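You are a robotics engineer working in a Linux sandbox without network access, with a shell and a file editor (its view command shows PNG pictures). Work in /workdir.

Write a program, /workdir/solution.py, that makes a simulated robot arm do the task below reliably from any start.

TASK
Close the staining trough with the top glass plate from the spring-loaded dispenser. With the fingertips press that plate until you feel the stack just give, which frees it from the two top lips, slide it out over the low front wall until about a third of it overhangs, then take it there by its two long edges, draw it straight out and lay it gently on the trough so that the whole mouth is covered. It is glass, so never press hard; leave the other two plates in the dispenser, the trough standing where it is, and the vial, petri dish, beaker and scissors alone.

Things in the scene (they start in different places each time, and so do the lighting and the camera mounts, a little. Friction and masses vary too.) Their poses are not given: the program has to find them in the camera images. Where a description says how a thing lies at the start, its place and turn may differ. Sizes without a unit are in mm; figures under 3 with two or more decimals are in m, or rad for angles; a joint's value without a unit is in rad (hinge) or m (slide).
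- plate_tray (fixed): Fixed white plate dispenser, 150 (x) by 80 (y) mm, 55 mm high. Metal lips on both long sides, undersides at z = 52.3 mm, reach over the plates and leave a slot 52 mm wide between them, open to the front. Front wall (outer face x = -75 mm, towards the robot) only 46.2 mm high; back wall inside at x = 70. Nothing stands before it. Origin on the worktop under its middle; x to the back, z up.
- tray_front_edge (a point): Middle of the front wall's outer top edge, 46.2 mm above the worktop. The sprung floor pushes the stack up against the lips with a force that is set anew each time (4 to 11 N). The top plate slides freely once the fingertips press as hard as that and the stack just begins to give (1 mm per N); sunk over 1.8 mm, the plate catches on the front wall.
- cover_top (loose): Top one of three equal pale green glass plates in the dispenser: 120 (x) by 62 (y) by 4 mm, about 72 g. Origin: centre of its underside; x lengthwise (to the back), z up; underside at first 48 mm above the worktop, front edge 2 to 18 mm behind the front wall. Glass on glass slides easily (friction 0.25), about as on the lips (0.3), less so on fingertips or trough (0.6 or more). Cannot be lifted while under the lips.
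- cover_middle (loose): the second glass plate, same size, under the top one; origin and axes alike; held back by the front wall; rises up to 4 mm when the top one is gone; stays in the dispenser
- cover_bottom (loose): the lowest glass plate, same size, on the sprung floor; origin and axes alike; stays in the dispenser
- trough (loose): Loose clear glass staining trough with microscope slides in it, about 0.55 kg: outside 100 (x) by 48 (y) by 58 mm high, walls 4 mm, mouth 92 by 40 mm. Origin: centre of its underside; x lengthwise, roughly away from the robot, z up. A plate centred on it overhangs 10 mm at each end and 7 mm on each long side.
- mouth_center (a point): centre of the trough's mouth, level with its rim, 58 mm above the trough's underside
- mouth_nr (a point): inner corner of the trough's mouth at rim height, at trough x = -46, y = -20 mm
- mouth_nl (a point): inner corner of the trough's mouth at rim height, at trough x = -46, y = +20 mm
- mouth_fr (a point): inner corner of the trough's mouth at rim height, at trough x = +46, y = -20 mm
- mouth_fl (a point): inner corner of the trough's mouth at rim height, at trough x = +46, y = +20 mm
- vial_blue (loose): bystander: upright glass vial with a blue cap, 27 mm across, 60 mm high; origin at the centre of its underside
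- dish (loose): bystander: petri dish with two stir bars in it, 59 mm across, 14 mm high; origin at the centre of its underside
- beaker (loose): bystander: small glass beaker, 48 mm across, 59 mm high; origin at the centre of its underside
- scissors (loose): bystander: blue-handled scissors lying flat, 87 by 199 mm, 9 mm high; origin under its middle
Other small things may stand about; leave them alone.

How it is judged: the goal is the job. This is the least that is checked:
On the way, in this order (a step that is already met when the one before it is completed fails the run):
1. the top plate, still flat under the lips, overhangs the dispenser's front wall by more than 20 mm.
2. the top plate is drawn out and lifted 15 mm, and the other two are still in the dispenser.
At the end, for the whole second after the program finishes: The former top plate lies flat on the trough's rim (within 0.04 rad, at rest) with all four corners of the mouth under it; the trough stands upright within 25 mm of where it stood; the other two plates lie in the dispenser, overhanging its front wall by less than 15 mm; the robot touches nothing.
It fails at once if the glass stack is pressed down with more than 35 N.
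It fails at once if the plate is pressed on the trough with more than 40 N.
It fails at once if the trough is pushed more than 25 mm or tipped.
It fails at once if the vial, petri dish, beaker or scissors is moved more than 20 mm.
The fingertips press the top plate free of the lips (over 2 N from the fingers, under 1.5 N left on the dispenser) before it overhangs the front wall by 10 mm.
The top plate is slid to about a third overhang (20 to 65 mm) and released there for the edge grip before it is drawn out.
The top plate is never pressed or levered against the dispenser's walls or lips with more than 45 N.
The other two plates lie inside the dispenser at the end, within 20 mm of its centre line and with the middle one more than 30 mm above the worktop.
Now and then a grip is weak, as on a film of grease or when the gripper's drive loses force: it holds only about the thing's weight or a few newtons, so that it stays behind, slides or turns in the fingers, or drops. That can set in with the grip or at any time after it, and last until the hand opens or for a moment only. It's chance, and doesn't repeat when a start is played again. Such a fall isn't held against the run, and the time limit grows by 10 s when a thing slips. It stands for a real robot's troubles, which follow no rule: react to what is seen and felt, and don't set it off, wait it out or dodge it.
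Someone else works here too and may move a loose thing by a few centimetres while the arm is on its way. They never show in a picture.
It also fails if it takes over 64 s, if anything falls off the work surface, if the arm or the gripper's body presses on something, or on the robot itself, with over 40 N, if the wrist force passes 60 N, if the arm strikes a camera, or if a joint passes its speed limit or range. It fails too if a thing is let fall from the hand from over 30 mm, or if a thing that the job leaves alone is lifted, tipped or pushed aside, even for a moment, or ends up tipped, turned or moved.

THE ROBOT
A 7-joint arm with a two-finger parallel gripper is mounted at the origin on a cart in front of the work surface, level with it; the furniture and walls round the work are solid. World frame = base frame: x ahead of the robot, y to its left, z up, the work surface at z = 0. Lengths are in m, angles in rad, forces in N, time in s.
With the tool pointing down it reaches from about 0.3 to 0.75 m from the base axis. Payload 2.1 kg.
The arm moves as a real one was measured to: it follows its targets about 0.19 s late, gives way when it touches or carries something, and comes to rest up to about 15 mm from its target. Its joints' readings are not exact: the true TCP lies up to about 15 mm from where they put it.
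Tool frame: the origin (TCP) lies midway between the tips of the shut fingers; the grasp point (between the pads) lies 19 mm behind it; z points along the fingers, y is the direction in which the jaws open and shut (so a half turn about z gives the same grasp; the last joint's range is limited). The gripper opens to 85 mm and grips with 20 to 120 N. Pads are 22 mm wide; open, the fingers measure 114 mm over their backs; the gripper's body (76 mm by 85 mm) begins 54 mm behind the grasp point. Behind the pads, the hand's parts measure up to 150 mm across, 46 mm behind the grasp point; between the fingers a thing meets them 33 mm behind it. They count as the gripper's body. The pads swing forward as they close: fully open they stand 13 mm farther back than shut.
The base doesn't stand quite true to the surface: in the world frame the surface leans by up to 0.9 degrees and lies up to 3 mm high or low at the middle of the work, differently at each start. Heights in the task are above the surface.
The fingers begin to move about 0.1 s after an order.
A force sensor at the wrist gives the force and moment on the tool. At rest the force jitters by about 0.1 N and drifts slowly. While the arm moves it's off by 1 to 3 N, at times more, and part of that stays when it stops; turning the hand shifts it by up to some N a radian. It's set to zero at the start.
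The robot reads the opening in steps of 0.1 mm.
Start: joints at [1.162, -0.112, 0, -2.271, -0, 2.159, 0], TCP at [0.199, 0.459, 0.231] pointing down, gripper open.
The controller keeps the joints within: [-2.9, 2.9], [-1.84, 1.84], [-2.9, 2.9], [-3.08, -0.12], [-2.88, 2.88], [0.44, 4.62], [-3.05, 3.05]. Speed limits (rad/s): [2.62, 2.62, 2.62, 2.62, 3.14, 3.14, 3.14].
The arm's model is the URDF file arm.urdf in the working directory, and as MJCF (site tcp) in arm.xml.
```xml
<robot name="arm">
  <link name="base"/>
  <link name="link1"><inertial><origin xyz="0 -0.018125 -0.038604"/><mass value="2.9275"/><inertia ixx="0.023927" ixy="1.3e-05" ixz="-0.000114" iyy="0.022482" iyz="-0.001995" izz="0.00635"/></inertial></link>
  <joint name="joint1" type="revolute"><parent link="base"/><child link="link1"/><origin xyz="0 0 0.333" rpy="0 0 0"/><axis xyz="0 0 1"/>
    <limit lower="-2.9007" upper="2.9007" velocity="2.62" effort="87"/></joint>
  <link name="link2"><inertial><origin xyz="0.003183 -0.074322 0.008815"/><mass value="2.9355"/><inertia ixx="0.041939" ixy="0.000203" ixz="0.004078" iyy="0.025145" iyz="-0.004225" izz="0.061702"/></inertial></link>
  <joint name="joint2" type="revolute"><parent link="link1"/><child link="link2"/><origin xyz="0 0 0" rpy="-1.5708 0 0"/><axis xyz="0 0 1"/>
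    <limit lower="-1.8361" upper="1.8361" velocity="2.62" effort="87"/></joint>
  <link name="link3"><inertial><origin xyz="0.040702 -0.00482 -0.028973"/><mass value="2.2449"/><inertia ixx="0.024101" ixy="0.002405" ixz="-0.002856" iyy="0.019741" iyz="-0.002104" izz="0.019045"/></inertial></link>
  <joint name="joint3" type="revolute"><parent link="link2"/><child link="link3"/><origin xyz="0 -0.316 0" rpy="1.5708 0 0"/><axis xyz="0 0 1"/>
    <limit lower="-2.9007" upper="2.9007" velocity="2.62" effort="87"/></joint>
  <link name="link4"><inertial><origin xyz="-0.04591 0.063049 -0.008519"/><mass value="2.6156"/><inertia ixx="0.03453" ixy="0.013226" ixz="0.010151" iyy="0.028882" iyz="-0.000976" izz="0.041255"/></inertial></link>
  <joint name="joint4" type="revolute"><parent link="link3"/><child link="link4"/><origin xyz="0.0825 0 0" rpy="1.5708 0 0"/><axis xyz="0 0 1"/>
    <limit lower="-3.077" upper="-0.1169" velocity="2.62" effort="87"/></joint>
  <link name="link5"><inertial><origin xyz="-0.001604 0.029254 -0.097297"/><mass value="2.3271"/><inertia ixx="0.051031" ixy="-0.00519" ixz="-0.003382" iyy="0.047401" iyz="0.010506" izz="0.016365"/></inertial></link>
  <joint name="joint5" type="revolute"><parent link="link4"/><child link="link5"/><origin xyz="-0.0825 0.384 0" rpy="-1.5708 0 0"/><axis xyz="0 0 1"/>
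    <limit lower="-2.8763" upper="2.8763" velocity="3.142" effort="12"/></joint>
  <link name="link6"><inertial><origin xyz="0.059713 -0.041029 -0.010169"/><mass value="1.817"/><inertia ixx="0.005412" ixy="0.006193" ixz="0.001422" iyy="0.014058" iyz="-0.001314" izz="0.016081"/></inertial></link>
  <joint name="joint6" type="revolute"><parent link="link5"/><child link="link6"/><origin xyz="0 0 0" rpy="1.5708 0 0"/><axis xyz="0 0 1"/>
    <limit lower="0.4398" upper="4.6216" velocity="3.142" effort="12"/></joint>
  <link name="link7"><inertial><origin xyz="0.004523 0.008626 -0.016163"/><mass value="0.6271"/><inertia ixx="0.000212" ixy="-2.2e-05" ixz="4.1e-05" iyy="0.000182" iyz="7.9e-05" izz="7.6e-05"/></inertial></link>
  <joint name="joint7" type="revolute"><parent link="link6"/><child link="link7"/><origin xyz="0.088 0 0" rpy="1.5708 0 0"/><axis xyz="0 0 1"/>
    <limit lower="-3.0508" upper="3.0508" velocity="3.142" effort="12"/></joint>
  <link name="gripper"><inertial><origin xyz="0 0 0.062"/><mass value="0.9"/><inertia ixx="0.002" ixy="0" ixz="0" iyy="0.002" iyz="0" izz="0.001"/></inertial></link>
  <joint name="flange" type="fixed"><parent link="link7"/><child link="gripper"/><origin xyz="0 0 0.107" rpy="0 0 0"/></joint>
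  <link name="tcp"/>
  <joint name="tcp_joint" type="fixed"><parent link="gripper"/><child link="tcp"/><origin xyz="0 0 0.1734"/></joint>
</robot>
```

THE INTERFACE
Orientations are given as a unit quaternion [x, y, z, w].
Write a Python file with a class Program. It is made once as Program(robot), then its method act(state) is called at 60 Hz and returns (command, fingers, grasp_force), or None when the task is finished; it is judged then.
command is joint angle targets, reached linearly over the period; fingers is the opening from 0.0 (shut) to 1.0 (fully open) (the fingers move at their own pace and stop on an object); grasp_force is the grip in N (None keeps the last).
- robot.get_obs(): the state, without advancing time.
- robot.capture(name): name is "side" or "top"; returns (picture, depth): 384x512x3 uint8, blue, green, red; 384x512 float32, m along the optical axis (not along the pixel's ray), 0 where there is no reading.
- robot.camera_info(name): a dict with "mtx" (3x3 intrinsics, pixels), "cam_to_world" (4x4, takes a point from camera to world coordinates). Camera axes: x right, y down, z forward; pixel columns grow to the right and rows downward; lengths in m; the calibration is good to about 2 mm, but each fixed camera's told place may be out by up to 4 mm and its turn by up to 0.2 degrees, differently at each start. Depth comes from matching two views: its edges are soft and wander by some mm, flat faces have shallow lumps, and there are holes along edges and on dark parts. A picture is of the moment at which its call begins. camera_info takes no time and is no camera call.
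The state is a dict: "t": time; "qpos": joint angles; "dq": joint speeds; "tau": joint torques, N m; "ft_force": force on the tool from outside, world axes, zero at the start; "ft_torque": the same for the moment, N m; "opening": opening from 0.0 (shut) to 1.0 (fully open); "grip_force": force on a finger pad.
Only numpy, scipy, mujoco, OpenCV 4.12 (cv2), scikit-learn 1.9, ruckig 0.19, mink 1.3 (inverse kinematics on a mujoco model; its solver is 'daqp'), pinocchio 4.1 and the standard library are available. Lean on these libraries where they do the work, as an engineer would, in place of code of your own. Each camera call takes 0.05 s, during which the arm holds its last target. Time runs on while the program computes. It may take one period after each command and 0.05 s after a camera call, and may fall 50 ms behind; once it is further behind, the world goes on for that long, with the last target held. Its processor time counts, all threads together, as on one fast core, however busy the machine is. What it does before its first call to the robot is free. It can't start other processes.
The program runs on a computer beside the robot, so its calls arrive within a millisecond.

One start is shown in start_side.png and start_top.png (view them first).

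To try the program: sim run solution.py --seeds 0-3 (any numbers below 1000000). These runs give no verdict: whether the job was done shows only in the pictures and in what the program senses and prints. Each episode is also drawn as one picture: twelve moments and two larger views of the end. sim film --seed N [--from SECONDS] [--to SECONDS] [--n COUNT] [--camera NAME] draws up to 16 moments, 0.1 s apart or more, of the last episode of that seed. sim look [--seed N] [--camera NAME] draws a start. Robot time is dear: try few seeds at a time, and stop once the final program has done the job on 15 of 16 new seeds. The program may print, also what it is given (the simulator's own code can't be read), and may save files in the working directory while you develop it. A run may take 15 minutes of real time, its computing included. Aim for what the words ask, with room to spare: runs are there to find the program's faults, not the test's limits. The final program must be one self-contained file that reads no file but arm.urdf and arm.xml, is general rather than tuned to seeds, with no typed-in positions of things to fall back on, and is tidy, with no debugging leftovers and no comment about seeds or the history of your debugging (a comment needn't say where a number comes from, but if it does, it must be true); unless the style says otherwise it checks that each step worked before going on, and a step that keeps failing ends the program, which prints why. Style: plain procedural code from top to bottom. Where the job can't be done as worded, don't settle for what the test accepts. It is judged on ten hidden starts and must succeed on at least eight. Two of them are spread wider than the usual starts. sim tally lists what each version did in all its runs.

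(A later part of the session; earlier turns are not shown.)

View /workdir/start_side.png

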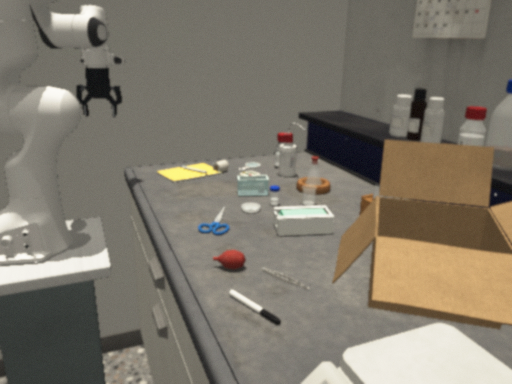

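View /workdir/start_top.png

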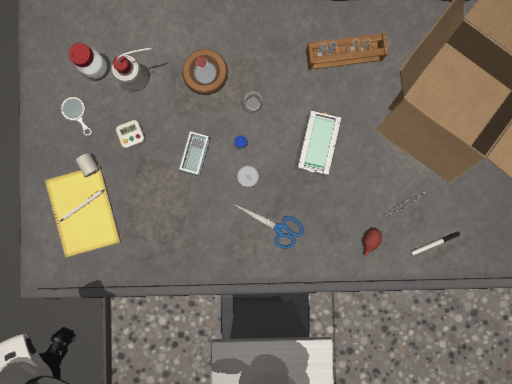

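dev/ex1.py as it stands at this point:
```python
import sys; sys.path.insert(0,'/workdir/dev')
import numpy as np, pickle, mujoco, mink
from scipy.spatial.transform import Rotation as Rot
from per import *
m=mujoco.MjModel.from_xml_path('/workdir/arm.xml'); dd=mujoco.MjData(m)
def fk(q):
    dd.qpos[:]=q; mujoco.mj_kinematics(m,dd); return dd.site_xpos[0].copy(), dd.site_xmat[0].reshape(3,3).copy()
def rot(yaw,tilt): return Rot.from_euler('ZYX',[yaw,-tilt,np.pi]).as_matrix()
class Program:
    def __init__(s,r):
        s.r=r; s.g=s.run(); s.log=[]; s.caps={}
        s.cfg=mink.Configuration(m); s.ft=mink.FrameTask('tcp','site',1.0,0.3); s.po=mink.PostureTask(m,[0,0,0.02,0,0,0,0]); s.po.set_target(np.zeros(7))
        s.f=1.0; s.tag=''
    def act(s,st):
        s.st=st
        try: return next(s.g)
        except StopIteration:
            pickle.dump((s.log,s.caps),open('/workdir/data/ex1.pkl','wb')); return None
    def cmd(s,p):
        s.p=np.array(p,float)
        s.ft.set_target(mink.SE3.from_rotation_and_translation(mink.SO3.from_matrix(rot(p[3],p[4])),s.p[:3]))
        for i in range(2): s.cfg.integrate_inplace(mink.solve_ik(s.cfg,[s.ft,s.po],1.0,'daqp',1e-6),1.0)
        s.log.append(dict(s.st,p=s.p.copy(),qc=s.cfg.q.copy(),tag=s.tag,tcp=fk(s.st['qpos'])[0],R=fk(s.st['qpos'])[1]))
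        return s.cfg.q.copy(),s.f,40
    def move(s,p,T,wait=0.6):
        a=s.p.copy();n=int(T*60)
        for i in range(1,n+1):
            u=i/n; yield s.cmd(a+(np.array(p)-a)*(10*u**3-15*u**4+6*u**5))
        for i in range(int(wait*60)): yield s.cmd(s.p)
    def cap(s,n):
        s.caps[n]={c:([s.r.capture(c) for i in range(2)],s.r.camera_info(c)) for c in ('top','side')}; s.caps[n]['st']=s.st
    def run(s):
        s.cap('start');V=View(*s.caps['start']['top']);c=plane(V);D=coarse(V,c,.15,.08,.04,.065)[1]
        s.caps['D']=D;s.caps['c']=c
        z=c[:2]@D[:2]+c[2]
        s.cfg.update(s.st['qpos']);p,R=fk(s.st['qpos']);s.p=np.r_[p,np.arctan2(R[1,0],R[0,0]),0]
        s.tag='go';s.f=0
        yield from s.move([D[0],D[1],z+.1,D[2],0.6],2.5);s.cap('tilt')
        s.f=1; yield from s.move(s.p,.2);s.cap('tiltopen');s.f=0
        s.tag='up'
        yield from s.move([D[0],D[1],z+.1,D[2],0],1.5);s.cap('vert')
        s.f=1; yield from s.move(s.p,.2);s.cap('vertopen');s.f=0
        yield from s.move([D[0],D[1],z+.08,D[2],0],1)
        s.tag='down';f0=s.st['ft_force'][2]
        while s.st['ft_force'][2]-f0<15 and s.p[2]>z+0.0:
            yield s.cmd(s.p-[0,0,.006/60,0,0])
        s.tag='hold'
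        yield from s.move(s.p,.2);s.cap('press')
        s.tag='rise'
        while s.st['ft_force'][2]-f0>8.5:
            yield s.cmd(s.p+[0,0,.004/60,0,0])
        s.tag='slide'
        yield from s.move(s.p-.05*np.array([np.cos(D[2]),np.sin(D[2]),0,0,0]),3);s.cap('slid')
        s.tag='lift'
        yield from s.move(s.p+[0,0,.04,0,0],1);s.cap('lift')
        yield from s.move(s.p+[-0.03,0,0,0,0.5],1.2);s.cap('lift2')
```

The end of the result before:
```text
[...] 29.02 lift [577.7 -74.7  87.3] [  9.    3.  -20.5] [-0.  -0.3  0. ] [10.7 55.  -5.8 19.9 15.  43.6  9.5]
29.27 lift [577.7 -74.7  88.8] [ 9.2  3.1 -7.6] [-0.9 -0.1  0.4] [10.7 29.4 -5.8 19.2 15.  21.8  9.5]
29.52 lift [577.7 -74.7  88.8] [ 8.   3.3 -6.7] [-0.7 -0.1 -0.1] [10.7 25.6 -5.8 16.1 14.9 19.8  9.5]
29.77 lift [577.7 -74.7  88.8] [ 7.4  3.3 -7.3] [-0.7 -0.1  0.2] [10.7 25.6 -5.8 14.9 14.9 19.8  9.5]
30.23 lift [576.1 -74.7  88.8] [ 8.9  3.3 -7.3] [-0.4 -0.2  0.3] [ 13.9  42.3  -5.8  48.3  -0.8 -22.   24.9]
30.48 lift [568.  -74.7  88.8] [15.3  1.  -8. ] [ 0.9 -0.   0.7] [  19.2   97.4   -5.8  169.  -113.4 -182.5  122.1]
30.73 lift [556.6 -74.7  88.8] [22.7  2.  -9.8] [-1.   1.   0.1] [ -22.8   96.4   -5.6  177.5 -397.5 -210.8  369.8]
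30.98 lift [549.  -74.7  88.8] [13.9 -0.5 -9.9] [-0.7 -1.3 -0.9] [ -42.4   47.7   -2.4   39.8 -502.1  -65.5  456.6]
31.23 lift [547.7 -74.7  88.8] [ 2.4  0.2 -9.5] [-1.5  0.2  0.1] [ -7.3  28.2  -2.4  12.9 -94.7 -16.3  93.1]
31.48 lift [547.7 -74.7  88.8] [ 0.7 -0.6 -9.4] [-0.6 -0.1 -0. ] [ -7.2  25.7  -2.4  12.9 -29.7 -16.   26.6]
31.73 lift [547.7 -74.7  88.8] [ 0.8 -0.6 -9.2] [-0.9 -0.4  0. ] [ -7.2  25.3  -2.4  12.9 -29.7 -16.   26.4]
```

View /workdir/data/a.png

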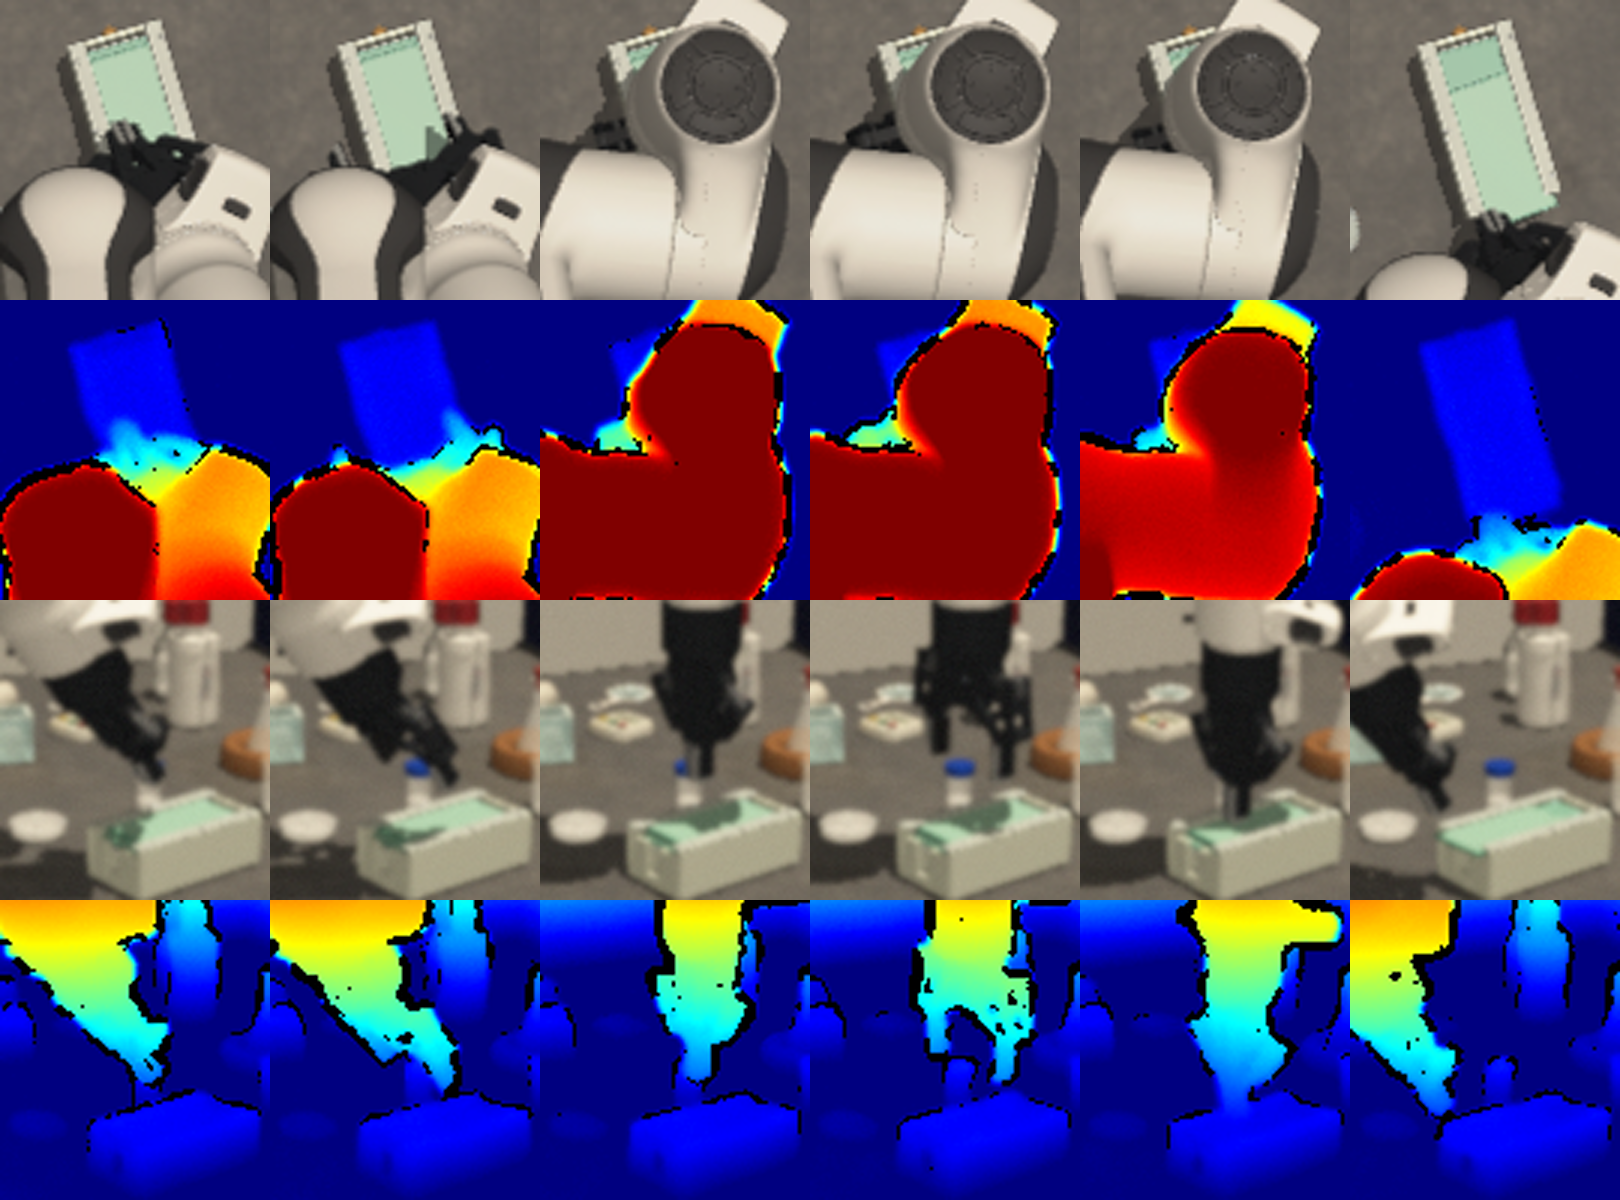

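```bash
cd /workdir; cat > dev/id.py <<'E'
import pickle,numpy as np,mujoco
np.set_printoptions(precision=2,suppress=True,linewidth=200)
log,caps=pickle.load(open('data/ex1.pkl','rb'))
m=mujoco.MjModel.from_xml_path('arm.xml');d=mujoco.MjData(m)
t=np.array([l['t'] for l in log]);q=np.array([l['qpos'] for l in log]);dq=np.array([l['dq'] for l in log]);qc=np.array([l['qc'] for l in log]);tau=np.array([l['tau'] for l in log]);F=np.array([np.r_[l['ft_force'],l['ft_torque']] for l in log])
G=[];J=[];M=[]
for i in range(len(q)):
    d.qpos[:]=q[i];d.qvel[:]=dq[i];mujoco.mj_forward(m,d);G.append(d.qfrc_bias.copy());j=np.zeros((6,7));mujoco.mj_jacSite(m,d,j[:3],j[3:],0);J.append(j)
    mm=np.zeros((7,7));mujoco.mj_fullM(m,mm,d.qM) if hasattr(d,'qM') and 0 else None
    a=np.zeros(7);acc=np.gradient(dq,axis=0)[i]*60;mujoco.mj_mulM(m,d,a,acc);M.append(a)
G=np.array(G);J=np.array(J);M=np.array(M)
for i in range(0,len(q),40):print('%.2f'%t[i],tau[i]-G[i],(qc[i]-q[i])*1e3,F[i,3:])
# model: M a = K e - D dq - fr*sign(dq) + J^T F + bias
ext=np.einsum('nij,ni->nj',J[:,:3],F[:,:3]*(F[:,2:3]>2.8))
for dl in (1,2,3,4,5,6):
    e=np.roll(qc,dl,0)-q
    A=[];b=[]
    for i in range(10,len(q)):
        Jp,Jr=J[i,:3],J[i,3:]
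        X=np.c_[np.diag(e[i]),-np.diag(dq[i]),Jp.T@Jp@e[i],Jr.T@Jr@e[i],-Jp.T@Jp@dq[i],-Jr.T@Jr@dq[i],-np.diag(np.sign(dq[i])),np.eye(7)]
        k=abs(dq[i])>.01
        A.append(X[k]);b.append((M[i]-ext[i])[k])
    A=np.vstack(A);b=np.concatenate(b);x=np.linalg.lstsq(A,b,rcond=None)[0];print(dl,np.std(A@x-b),x[:7],x[7:14],x[14:18],x[18:25],x[25:])
print()
for dl in (1,2,3,4,5,6):
    e=np.roll(qc,dl,0)-q
    A=[];b=[]
    for i in range(10,len(q)):
        Jp,Jr=J[i,:3],J[i,3:]
        X=np.c_[np.diag(e[i]),-np.diag(dq[i]),Jp.T@Jp@e[i],Jr.T@Jr@e[i],-Jp.T@Jp@dq[i],-Jr.T@Jr@dq[i],-np.diag(np.tanh(dq[i]/.01)),np.eye(7)]
        A.append(X);b.append(tau[i]-G[i])
    A=np.vstack(A);b=np.concatenate(b);x=np.linalg.lstsq(A,b,rcond=None)[0];print(dl,np.std(A@x-b),x[:7],x[7:14],x[14:18],x[18:25],x[25:])
print(q[400],q[200])
E
python dev/id.py
```

```text
0.00 [-0.37 -0.16 -0.31  0.33  0.05  0.08  0.14] [ 0.   -2.22 -0.   -3.25 -0.01  4.12  0.01] [ 0.   -0.01  0.  ]
0.99 [-2.48 -2.87 -2.29 -0.42 -0.22  0.69 -0.42] [-108.55 -113.5    -0.01 -152.34    5.26  108.26  -50.61] [ 0.07  0.07 -0.  ]
1.66 [-0.13  0.89 -0.6   1.22  1.2   0.9  -0.43] [-201.38   67.79    8.63  -33.39  222.45  190.09 -271.16] [-0.2   0.21 -0.  ]
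2.33 [ 0.51 -1.24  0.72  1.51  0.45  0.69 -0.26] [ -75.14  151.52    8.75  170.19  205.18   17.28 -200.63] [-0.28  0.58 -0.02]
2.99 [-0.32 -0.53  0.42  1.26  0.95  0.55 -0.38] [ -6.29   3.91   8.75  15.53  31.95  13.99 -31.33] [-0.2   0.68 -0.02]
3.86 [-0.28 -0.47  0.38  1.28  1.06  0.52 -0.39] [ -6.28   3.74   8.74  14.06  31.    13.98 -31.33] [-0.19  0.71 -0.01]
4.72 [-0.27 -0.57  0.37  1.34  0.98  0.5  -0.34] [ -6.12   3.58   8.75  13.14  19.54  14.48 -19.99] [-0.18  0.69  0.  ]
5.39 [-0.99 -2.09  0.2   2.92 -0.52 -0.59  0.26] [ -50.63    6.64    8.75   71.25 -403.41 -180.55  367.18] [-0.14  0.5  -0.01]
6.06 [ 0.37 -0.08  0.8   0.69 -0.67 -0.69  0.29] [ -2.39  35.31   6.81  64.34 -31.57 -66.12  32.68] [-0.02  0.03  0.01]
6.72 [ 0.4  -0.21  0.8   1.45 -0.82 -0.75  0.36] [ -2.37   5.31   6.08  22.34 -20.06 -30.15  20.97] [-0.01  0.01  0.01]
7.59 [ 0.42 -0.25  0.88  1.41 -0.8  -0.69  0.28] [ -2.37   5.3    6.08  22.32 -20.06 -30.09  20.96] [-0. -0.  0.]
8.46 [ 0.48  0.35  0.72  1.07 -0.81 -0.17  0.27] [ -2.38  20.27   6.08  18.73 -20.05  -6.78  20.88] [-0.01  0.    0.  ]
9.12 [ 0.49 -0.14  0.85  1.37 -0.76  0.65  0.28] [ -2.38   7.48   6.08  13.56 -19.98   8.96  20.76] [-0.01 -0.03  0.  ]
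9.79 [ 0.33  0.07  0.93  1.23 -0.69  0.63  0.28] [ -2.38  10.25   6.08  12.32 -19.98  12.21  20.72] [-0.01 -0.03  0.  ]
10.46 [ 0.34 -0.08  0.83  1.23 -0.81  0.75  0.31] [ -2.38  10.18   6.08  11.7  -19.98  13.83  20.72] [-0.01 -0.04  0.01]
11.12 [ 0.39 -0.04  0.85  1.27 -0.81  0.62  0.3 ] [ -2.38  10.01   6.08  11.21 -19.98  14.15  20.71] [-0.01 -0.03 -0.  ]
11.79 [ 0.41 -0.1   0.86  1.17 -0.8   0.78  0.28] [ -2.38   9.86   6.08  10.82 -19.99  14.37  20.71] [-0.   -0.02 -0.01]
12.46 [ 0.33  0.02  0.89  1.1  -0.79  0.63  0.29] [ -2.38   9.79   6.08  10.59 -19.98  14.54  20.72] [-0.15 -0.03  0.  ]
13.12 [ 0.41  0.54  0.85  0.91 -0.82  0.69  0.33] [ -2.38  12.17   6.08  10.35 -19.34  16.52  20.52] [-0.02  0.12 -0.02]
13.79 [ 0.45  1.72  0.91  0.21 -0.68  0.81  0.3 ] [ -2.37  19.38   6.08  10.35 -19.34  23.76  20.34] [-0.01  0.31 -0.  ]
14.46 [ 0.33  2.88  0.74 -0.38 -0.8   0.72  0.28] [ -2.38  26.65   6.08  10.48 -19.34  30.82  20.14] [0.   0.56 0.  ]
15.12 [ 0.38  4.05  0.77 -1.03 -0.71  0.62  0.36] [ -2.38  33.42   5.99  10.74 -19.34  34.73  19.82] [ 0.14  0.6  -0.01]
15.79 [ 0.37  4.94  0.83 -1.49 -0.76  0.64  0.32] [ -2.38  38.19   5.95  11.13 -19.34  37.43  19.53] [ 0.15  0.72 -0.01]
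16.46 [ 0.42  5.56  0.79 -1.85 -0.77  0.63  0.38] [ -2.38  42.96   5.91  11.65 -19.34  40.77  19.34] [ 0.16  0.8  -0.01]
17.12 [ 0.43  6.63  0.8  -2.4  -0.74  0.66  0.38] [ -2.38  48.93   5.87  12.28 -19.34  45.57  19.23] [0.2 1.  0. ]
17.79 [ 0.38  7.86  0.82 -2.92 -0.74  0.83  0.35] [ -2.37  56.58   5.87  13.03 -19.34  52.51  19.23] [0.24 1.24 0.02]
18.46 [ 0.29  8.05  0.78 -2.98 -0.81  0.79  0.36] [ -2.37  56.56   5.87  13.04 -19.34  52.5   19.23] [0.26 1.29 0.01]
19.32 [ 0.32  7.37  0.74 -2.75 -0.69  0.74  0.32] [ -2.38  52.39   5.87  12.61 -19.34  48.74  19.23] [0.25 1.29 0.01]
19.99 [ 0.38  6.65  0.8  -2.36 -0.64  0.72  0.3 ] [ -2.38  47.19   5.87  12.14 -19.33  44.03  19.24] [0.26 1.29 0.01]
20.66 [ 0.48  5.81  0.73 -1.97 -0.69  0.61  0.2 ] [ -2.38  42.02   5.87  11.62 -19.34  39.28  19.23] [0.25 1.36 0.03]
21.32 [ 0.32  5.13  0.77 -1.72 -0.77  0.56  0.23] [ -2.38  36.9    5.87  10.98 -19.34  34.52  19.23] [ 0.18  0.92 -0.01]
21.99 [ 0.41  4.4   0.78 -1.54 -0.8   0.45  0.32] [ -2.37  31.79   5.87   9.33 -19.33  29.72  19.16] [ 0.15  0.82 -0.01]
22.66 [ 0.34  3.93  0.77 -1.2  -0.74  0.33  0.31] [ -2.38  26.72   5.87   7.47 -19.34  24.91  19.11] [ 0.14  0.78 -0.02]
23.32 [ 0.37  3.31  0.81 -1.22 -0.72  0.3   0.26] [ -2.37  21.69   5.87   5.62 -19.34  20.06  19.09] [ 0.12  0.73 -0.01]
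23.99 [ 0.39  2.74  0.84 -0.96 -0.74  0.15  0.32] [ -2.37  16.68   5.87   3.88 -19.33  15.2   19.09] [ 0.11  0.68 -0.03]
24.66 [ 0.39  2.22  0.85 -0.87 -0.83  0.11  0.29] [ -2.53  13.02   5.85   1.36 -19.33  12.78  18.93] [ 0.12  0.64 -0.  ]
25.32 [-0.28  2.22  0.3  -2.37 -0.84  0.16  0.34] [ -7.15  -6.47   5.85 -32.55 -19.35  27.14  14.31] [ 0.11  0.49 -0.  ]
25.99 [-1.66  2.38 -0.75 -4.   -0.79 -0.51  0.09] [-15.83 -29.72   5.85 -70.02 -19.34  27.36   3.55] [ 0.24 -0.72 -0.01]
26.66 [-1.74  2.32 -0.75 -3.88 -0.96 -0.56 -0.16] [-17.02 -23.45   5.85 -59.01 -19.34  23.1   -6.53] [ 0.32 -0.72  0.  ]
27.32 [-1.46  2.16 -0.52 -3.85 -0.94 -0.61 -0.15] [-14.64 -13.34   5.84 -41.86 -18.15  15.79  -9.53] [ 0.25 -0.76 -0.01]
27.99 [-1.48  2.26 -0.45 -3.71 -0.91 -0.69 -0.17] [-14.4  -12.34   5.85 -40.11 -17.98  14.83  -9.53] [ 0.22 -0.76 -0.01]
28.86 [-0.61 -3.68  0.02  0.77 -0.79 -0.64 -0.33] [-11.56 -60.64   5.84 -22.9  -15.4  -47.45  -9.54] [0.   0.02 0.01]
29.52 [-0.83 -1.87 -0.04 -0.03 -0.69 -0.64 -0.3 ] [-10.73 -25.63   5.85 -16.15 -14.94 -19.85  -9.53] [ 0.01 -0.   -0.01]
30.39 [-1.32 -2.61 -0.3  -0.94  0.74  0.81 -0.36] [ -19.54  -80.58    5.85 -129.98   59.11  133.12  -76.82] [ 0.02  0.01 -0.  ]
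31.06 [-0.3  -2.27 -0.1   1.33  1.12  0.75 -0.05] [  24.96  -37.83    2.44  -19.46  377.66   34.92 -342.91] [-0.13  0.51  0.01]
31.73 [ 0.61 -2.13  0.47  0.48  1.01  0.7  -0.4 ] [  7.16 -25.26   2.43 -12.91  29.67  15.97 -26.43] [-0.16  0.58  0.01]
1 0.36511790561642926 [   7.65   34.5  -106.95   -0.6     7.1    17.82    2.55] [ -1.51   7.08 -10.46   0.22   1.14   2.51   0.42] [277.28  -2.26  56.4   -0.08] [0.78 1.07 0.2  0.32 0.22 0.5  0.11] [-0.47  1.41 -1.81 -0.9  -0.05 -0.05  0.05]
2 0.32325105950263383 [ 21.76  38.51 -71.97   3.41   9.04  22.73   3.25] [  0.7    7.71 -14.32   1.13   1.36   2.96   0.49] [289.34  -3.75  53.33  -0.27] [0.88 1.08 0.04 0.44 0.24 0.6  0.11] [-0.31  1.42 -1.71 -0.82 -0.05 -0.02  0.05]
3 0.2867456778687968 [ 41.17  43.41 -39.91   9.07  11.81  28.97   4.24] [  3.23   8.42 -17.89   2.22   1.63   3.46   0.58] [298.61  -5.21  49.3   -0.43] [ 1.01  1.11 -0.13  0.58  0.28  0.71  0.13] [-0.14  1.43 -1.57 -0.72 -0.06  0.01  0.05]
4 0.2653853250772429 [ 66.19  49.3  -11.85  16.58  15.9   36.62   5.74] [  5.86   9.16 -20.85   3.47   1.97   3.96   0.7 ] [304.25  -6.46  44.4   -0.51] [ 1.18  1.16 -0.3   0.74  0.34  0.86  0.15] [ 0.04  1.46 -1.41 -0.61 -0.07  0.05  0.06]
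5 0.2774186178686657 [92.91 55.8  10.22 25.48 21.71 44.42  8.18] [  7.83   9.81 -23.19   4.69   2.37   4.23   0.88] [306.48  -7.61  39.1   -0.54] [ 1.35  1.22 -0.48  0.9   0.44  1.    0.19] [ 0.22  1.49 -1.24 -0.49 -0.09  0.08  0.07]
6 0.33778789440981527 [105.35  61.19  21.96  33.86  26.62  47.02  12.16] [  7.42  10.06 -25.5    5.51   2.5    3.72   1.13] [308.52  -9.3   34.66  -0.61] [ 1.39  1.26 -0.7   1.05  0.53  1.05  0.26] [ 0.35  1.52 -1.13 -0.37 -0.12  0.1   0.08]

1 0.34598095550858327 [11.01 48.44 22.31  1.07 16.91 22.79  8.26] [ 2.26 10.15 -9.11  1.76  2.89  3.48  1.34] [316.55 -10.78  51.47  -1.85] [-0.6   0.23 -0.3  -0.38 -0.51 -0.17 -0.12] [ 0.3   0.35  0.49 -0.13 -0.32 -0.05  0.07]
2 0.3017511466479625 [22.98 48.39 45.37  4.32 21.11 22.89  9.98] [  3.86   9.8  -22.79   2.34   3.3    3.05   1.5 ] [324.3  -10.21  47.91  -1.54] [-0.44  0.17 -0.22 -0.24 -0.43 -0.16 -0.08] [ 0.35  0.32  0.37 -0.13 -0.26 -0.05  0.06]
3 0.26308302682305995 [35.3  48.22 67.    7.29 26.04 22.86 11.98] [  5.11   9.4  -36.65   2.77   3.68   2.6    1.64] [331.08  -9.94  44.09  -1.31] [-0.29  0.11 -0.16 -0.12 -0.33 -0.16 -0.04] [ 0.41  0.3   0.26 -0.12 -0.21 -0.05  0.04]
4 0.23637526101433376 [45.36 47.9  86.44  9.6  31.06 22.73 14.04] [  5.66   8.95 -49.99   3.     3.92   2.16   1.73] [336.97 -10.03  40.11  -1.16] [-0.16  0.05 -0.13 -0.04 -0.23 -0.16 -0.  ] [ 0.45  0.28  0.15 -0.11 -0.15 -0.04  0.02]
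5 0.22925279466554474 [ 49.97  47.4  103.1   10.93  35.07  22.56  15.83] [  5.28   8.43 -62.16   3.01   3.89   1.73   1.72] [342.12 -10.5   36.06  -1.08] [-0.1   0.   -0.13  0.01 -0.16 -0.16  0.02] [ 0.48  0.26  0.06 -0.1  -0.1  -0.04  0.  ]
6 0.2434620155652119 [ 47.08  46.71 116.7   11.1   36.96  22.38  16.98] [  4.05   7.87 -72.54   2.8    3.52   1.31   1.58] [346.66 -11.24  31.94  -1.04] [-0.11 -0.05 -0.17  0.02 -0.13 -0.16  0.02] [ 0.47  0.25 -0.02 -0.08 -0.09 -0.03 -0.01]
[-0.1   0.43 -0.01 -1.93  0.02  2.37 -0.36] [-0.02  0.32 -0.01 -2.24  1.46  2.98 -1.68]
```

```bash
cd /workdir; cat > dev/sur.py <<'E'
import pickle,numpy as np,mujoco
from scipy.optimize import least_squares
np.set_printoptions(precision=2,suppress=True,linewidth=200)
class Sur:
    def __init__(s,x,q0):
        s.m=mujoco.MjModel.from_xml_path('/workdir/arm.xml');s.m.opt.timestep=1/240;s.m.opt.gravity[:]=0;s.d=mujoco.MjData(s.m)
        s.m.opt.integrator=3
        s.Kq=x[:7];s.m.dof_damping[:]=x[7:14];s.m.dof_frictionloss[:]=x[14:21];s.Kx=np.repeat(x[21:23],3);s.Dx=np.repeat(x[23:25],3);s.dl=x[25];s.gm=x[26:29]
        s.m.dof_solimp[:,:2]=.999;s.m.dof_solref[:,0]=.01
        s.d.qpos[:]=q0;s.h=[q0.copy()]*60;s.J=np.zeros((6,7));mujoco.mj_forward(s.m,s.d);s.ext=lambda:np.zeros(6)
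    def step(s,qc):
        a=s.h[-1]
        for k in range(4):
            s.h.append(a+(qc-a)*(k+1)/4);n=s.dl*240;i=int(n);f=n-i
            qd=s.h[-1-i]*(1-f)+s.h[-2-i]*f
            mujoco.mj_step1(s.m,s.d);mujoco.mj_jacSite(s.m,s.d,s.J[:3],s.J[3:],0);J=s.J;e=qd-s.d.qpos
            s.w=s.ext()
            s.d.qfrc_applied[:]=s.Kq*e+J.T@(s.Kx*(J@e)-s.Dx*(J@s.d.qvel)+s.w)+s.d.qfrc_bias+J[:3].T@s.gm
            mujoco.mj_step2(s.m,s.d)
        s.h=s.h[-60:]
        return s.d.qpos.copy()
x0=np.r_[40,30,50,25,35,25,10, 4,6,5,5,3,2,1, .5,1,.5,1,.8,.6,.3, 400,15,37,2,.05,0,0,0.]
if __name__=='__main__':
    log,caps=pickle.load(open('data/ex1.pkl','rb'))
    t=np.array([l['t'] for l in log]);q=np.array([l['qpos'] for l in log]);qc=np.array([l['qc'] for l in log]);F=np.array([l['ft_force'] for l in log])
    from scipy.ndimage import uniform_filter1d
    F=uniform_filter1d(F-[-.6,0,.15],9,axis=0)*((t>12.9)&(t<28.75))[:,None]
    tt=np.arange(t[0],31.7,1/60);idx=np.searchsorted(t,tt+1e-4)-1;ok=abs(t[idx]-tt)<.005
    def res(x):
        S=Sur(x,q[0]);out=[]
        for i in idx:
            out.append(S.d.qpos-q[i]);S.ext=lambda:np.r_[F[i],0,0,0];S.step(qc[i])
        return np.array(out)[ok]*1e3
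    print(res(x0).std(0))
    sc=np.where(x0!=0,x0,3)
    r=least_squares(lambda u:np.r_[res(x0+sc*u)[::3].ravel(),u*15],np.zeros(len(x0)),diff_step=None,max_nfev=12,bounds=(np.where(x0!=0,-.9,-5),5),jac=lambda u:np.array([(np.r_[res(x0+sc*(u+.02*e))[::3].ravel(),(u+.02*e)*15]-f0)/.02 for f0 in [np.r_[res(x0+sc*u)[::3].ravel(),u*15]] for e in np.eye(len(u))]).T)
    x=x0+sc*r.x;print(x[:7],x[7:14],x[14:21],x[21:25],x[25]*1e3,x[26:],res(x).std(0));np.save('data/x.npy',x)
E
time OMP_NUM_THREADS=1 python dev/sur.py
```

```text
[0. 0. 0. 0. 0. 0. 0.]
[40. 30. 50. 25. 35. 25. 10.] [4. 6. 5. 5. 3. 2. 1.] [0.5 1.  0.5 1.  0.8 0.6 0.3] [400.  15.  37.   2.] 50.0 [0. 0. 0.] [0. 0. 0. 0. 0. 0. 0.]

real	0m13.260s
user	0m12.963s
sys	0m0.201s
```

```bash
cd /workdir; sed -i 's/ok=abs(t\[idx\]-tt)<.005/ok=abs(t[idx]-tt)<.0166/' dev/sur.py; time OMP_NUM_THREADS=1 python dev/sur.py
```

```text
[ 5.08  2.69  1.59  4.13 19.6  10.92 18.27]
[36.03 37.12 23.11 46.87 30.7  25.08  9.96] [4.34 6.99 5.78 8.37 3.27 2.29 1.22] [0.69 1.62 0.44 0.67 0.69 0.85 0.26] [357.85  15.08  36.04   1.94] 69.44159029907799 [ 1.03  0.67 -3.28] [1.43 1.97 1.14 3.16 3.6  2.89 2.28]

real	1m55.600s
user	1m55.127s
sys	0m0.243s
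```

```bash
cd /workdir; cat > dev/arm.py <<'E'
import collections
import mink
import mujoco
import numpy as np
import ruckig
from scipy.spatial.transform import Rotation

DT = 1 / 60
# Approximate model of the arm's own servo, used to cancel its lag and friction.
JOINT_STIFFNESS = np.diag([38., 35., 40., 35., 33., 25., 10.])
JOINT_DAMPING = np.diag([4., 6., 5., 6., 3., 2., 1.])
TOOL_STIFFNESS = np.diag([380.] * 3 + [15.] * 3)
TOOL_DAMPING = np.diag([37.] * 3 + [2.] * 3)
JOINT_FRICTION = np.array([0.6, 1.1, 0.4, 0.7, 0.65, 0.6, 0.24])
DELAY_TICKS = 5
P=dict(ki=2.0,lam=6.,eps=.003,kf=1/550)

def hand_rotation(yaw, tilt):
    return Rotation.from_euler('ZYX', [yaw, -tilt, np.pi]).as_matrix()

class Arm:
    def __init__(s, q):
        s.m=mujoco.MjModel.from_xml_path('/workdir/arm.xml'); s.d=mujoco.MjData(s.m)
        s.cfg=mink.Configuration(s.m,q); s.ft=mink.FrameTask('tcp','site',1.0,0.3); s.po=mink.PostureTask(s.m,[0,0,0.02,0,0.004,0,0]); s.po.set_target(np.zeros(7))
        s.lim=[mink.ConfigurationLimit(s.m),mink.VelocityLimit(s.m,{f'joint{i+1}':1.7 for i in range(7)})]
        s.hist=collections.deque([q.copy()]*(DELAY_TICKS+1),DELAY_TICKS+1); s.v=np.zeros(7); s.slip=np.zeros(7); s.integ=np.zeros(7)
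        p,R,J=s.fk(q); s.ref=np.r_[p,np.arctan2(R[1,0],R[0,0]),0]
    def fk(s,q):
        s.d.qpos[:]=q; mujoco.mj_forward(s.m,s.d); J=np.zeros((6,7)); mujoco.mj_jacSite(s.m,s.d,J[:3],J[3:],0)
        return s.d.site_xpos[0].copy(), s.d.site_xmat[0].reshape(3,3).copy(),J
    def step(s,q,F,axes=(),want=np.zeros(3)):
        s.ft.set_target(mink.SE3.from_rotation_and_translation(mink.SO3.from_matrix(hand_rotation(*s.ref[3:])),s.ref[:3]))
        v=mink.solve_ik(s.cfg,[s.ft,s.po],DT,'daqp',1e-5,limits=s.lim); s.cfg.integrate_inplace(v,DT)
        acc=np.clip((v-s.v)/DT,-6,6); s.v=v
        qr=s.cfg.q.copy(); s.hist.append(qr)
        s.p,s.R,J=s.fk(q)
        e=s.hist[0]-q
        for a in axes:
            e=e+np.linalg.pinv(J,1e-2)[:,:3]@(a*(a@((F-want)*P['kf']-J[:3]@e)))
        K=JOINT_STIFFNESS+J.T@TOOL_STIFFNESS@J; D=JOINT_DAMPING+J.T@TOOL_DAMPING@J
        s.slip=np.clip(s.slip+(v+P['lam']*e)*DT/P['eps'],-1,1)
        s.integ+=P['ki']*DT*np.clip(e,-.01,.01)
        Ma=np.zeros(7); mujoco.mj_mulM(s.m,s.d,Ma,acc)
        return qr+s.integ+np.linalg.solve(K,Ma+D@v+JOINT_FRICTION*s.slip-J[:3].T@want)
def path(a,b,v,acc):
    o=ruckig.Ruckig(5,DT);i=ruckig.InputParameter(5);t=ruckig.Trajectory(5)
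    i.current_position=list(a);i.target_position=list(b);i.max_velocity=[v]*3+[1.2]*2;i.max_acceleration=[acc]*3+[3]*2;i.max_jerk=[acc*6]*3+[18]*2;i.synchronization=ruckig.Synchronization.Phase
    o.calculate(i,t)
    return [np.array(t.at_time(min(k*DT,t.duration))[0]) for k in range(1,int(t.duration/DT)+2)]
E
cat > dev/t1.py <<'E'
import sys;sys.path.insert(0,'dev')
from sur import *
from arm import *
import arm,itertools
def trial(x,verbose=False):
    q0=np.array([1.162, -0.112, 0, -2.271, -0, 2.159, 0]);S=Sur(x,q0);A=Arm(q0);q=q0;out=[];vmax=0
    for tgt,v,a in [([.62,-.06,.09,.24,.5],.5,1),([.62,-.06,.06,.24,.45],.1,.5),([.52,-.08,.12,.24,.45],.3,1),([.55,-.072,.04,.24,.45],.15,.6),([.555,-.068,.04,.24,.45],.1,.5),([.45,.3,.12,-.4,.45],.4,1)]:
        pk=0;H=[]
        for r in path(A.ref,tgt,v,a):
            A.ref=r;q=S.step(A.step(q,np.zeros(3)));pk=max(pk,np.linalg.norm(A.fk(A.hist[0])[0]-A.p));vmax=max(vmax,abs(S.d.qvel).max())
        E=[]
        for k in range(90):
            q=S.step(A.step(q,np.zeros(3)));E.append([np.linalg.norm(A.p-A.ref[:3])*1e3,Rotation.from_matrix(A.R.T@hand_rotation(*A.ref[3:])).magnitude()*1e3])
        E=np.array(E);out.append([pk*1e3,E[12,0],E[24,0],E[40:,0].max(),E[24,1],E[40:,1].max(),np.ptp(E[60:,0])])
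    if verbose:print(np.array(out),vmax)
    return np.mean(out,0)
xf=np.load('data/x.npy');xn=x0.copy();xn[25]=.07
for ki,lam,eps in [(2,0,.003),(2,3,.003),(2,6,.003),(1,3,.003),(1,1.5,.003),(2,1.5,.003),(1.5,2,.0015),(1.5,3,.006),(3,2,.003)]:
    P.update(ki=ki,lam=lam,eps=eps);print(ki,lam,eps,trial(xf),trial(xn))
E
OMP_NUM_THREADS=1 python dev/t1.py
```

```text
2 0 0.003 [6.94 3.66 2.27 1.94 7.07 6.63 0.26] [10.61  5.15  3.5   3.62 12.11 12.59  0.63]
2 3 0.003 [6.18 2.92 1.58 1.5  5.17 3.94 0.6 ] [6.96 3.55 2.53 1.99 3.81 3.79 0.68]
2 6 0.003 [6.44 2.98 1.47 1.35 5.22 3.93 0.35] [6.95 3.57 2.32 2.18 2.56 3.62 0.74]
1 3 0.003 [6.52 2.92 1.55 1.41 5.17 4.66 0.45] [7.27 2.52 1.65 1.36 3.75 3.1  0.4 ]
1 1.5 0.003 [6.34 3.   1.53 1.26 5.96 4.62 0.26] [7.53 2.48 1.67 1.62 4.51 3.61 0.48]
2 1.5 0.003 [6.28 2.86 1.53 1.44 5.77 4.02 0.41] [7.18 3.43 2.37 1.89 4.86 3.87 0.9 ]
1.5 2 0.0015 [6.22 2.76 1.27 1.2  4.99 4.02 0.32] [6.93 3.05 2.19 1.97 3.21 2.91 0.66]
1.5 3 0.006 [6.91 2.84 1.27 1.23 5.76 4.17 0.49] [7.53 3.19 2.21 1.8  4.67 3.91 0.94]
3 2 0.003 [6.37 3.39 1.96 2.21 5.48 5.06 0.94] [6.88 4.31 2.94 2.25 4.09 4.9  0.68]
```

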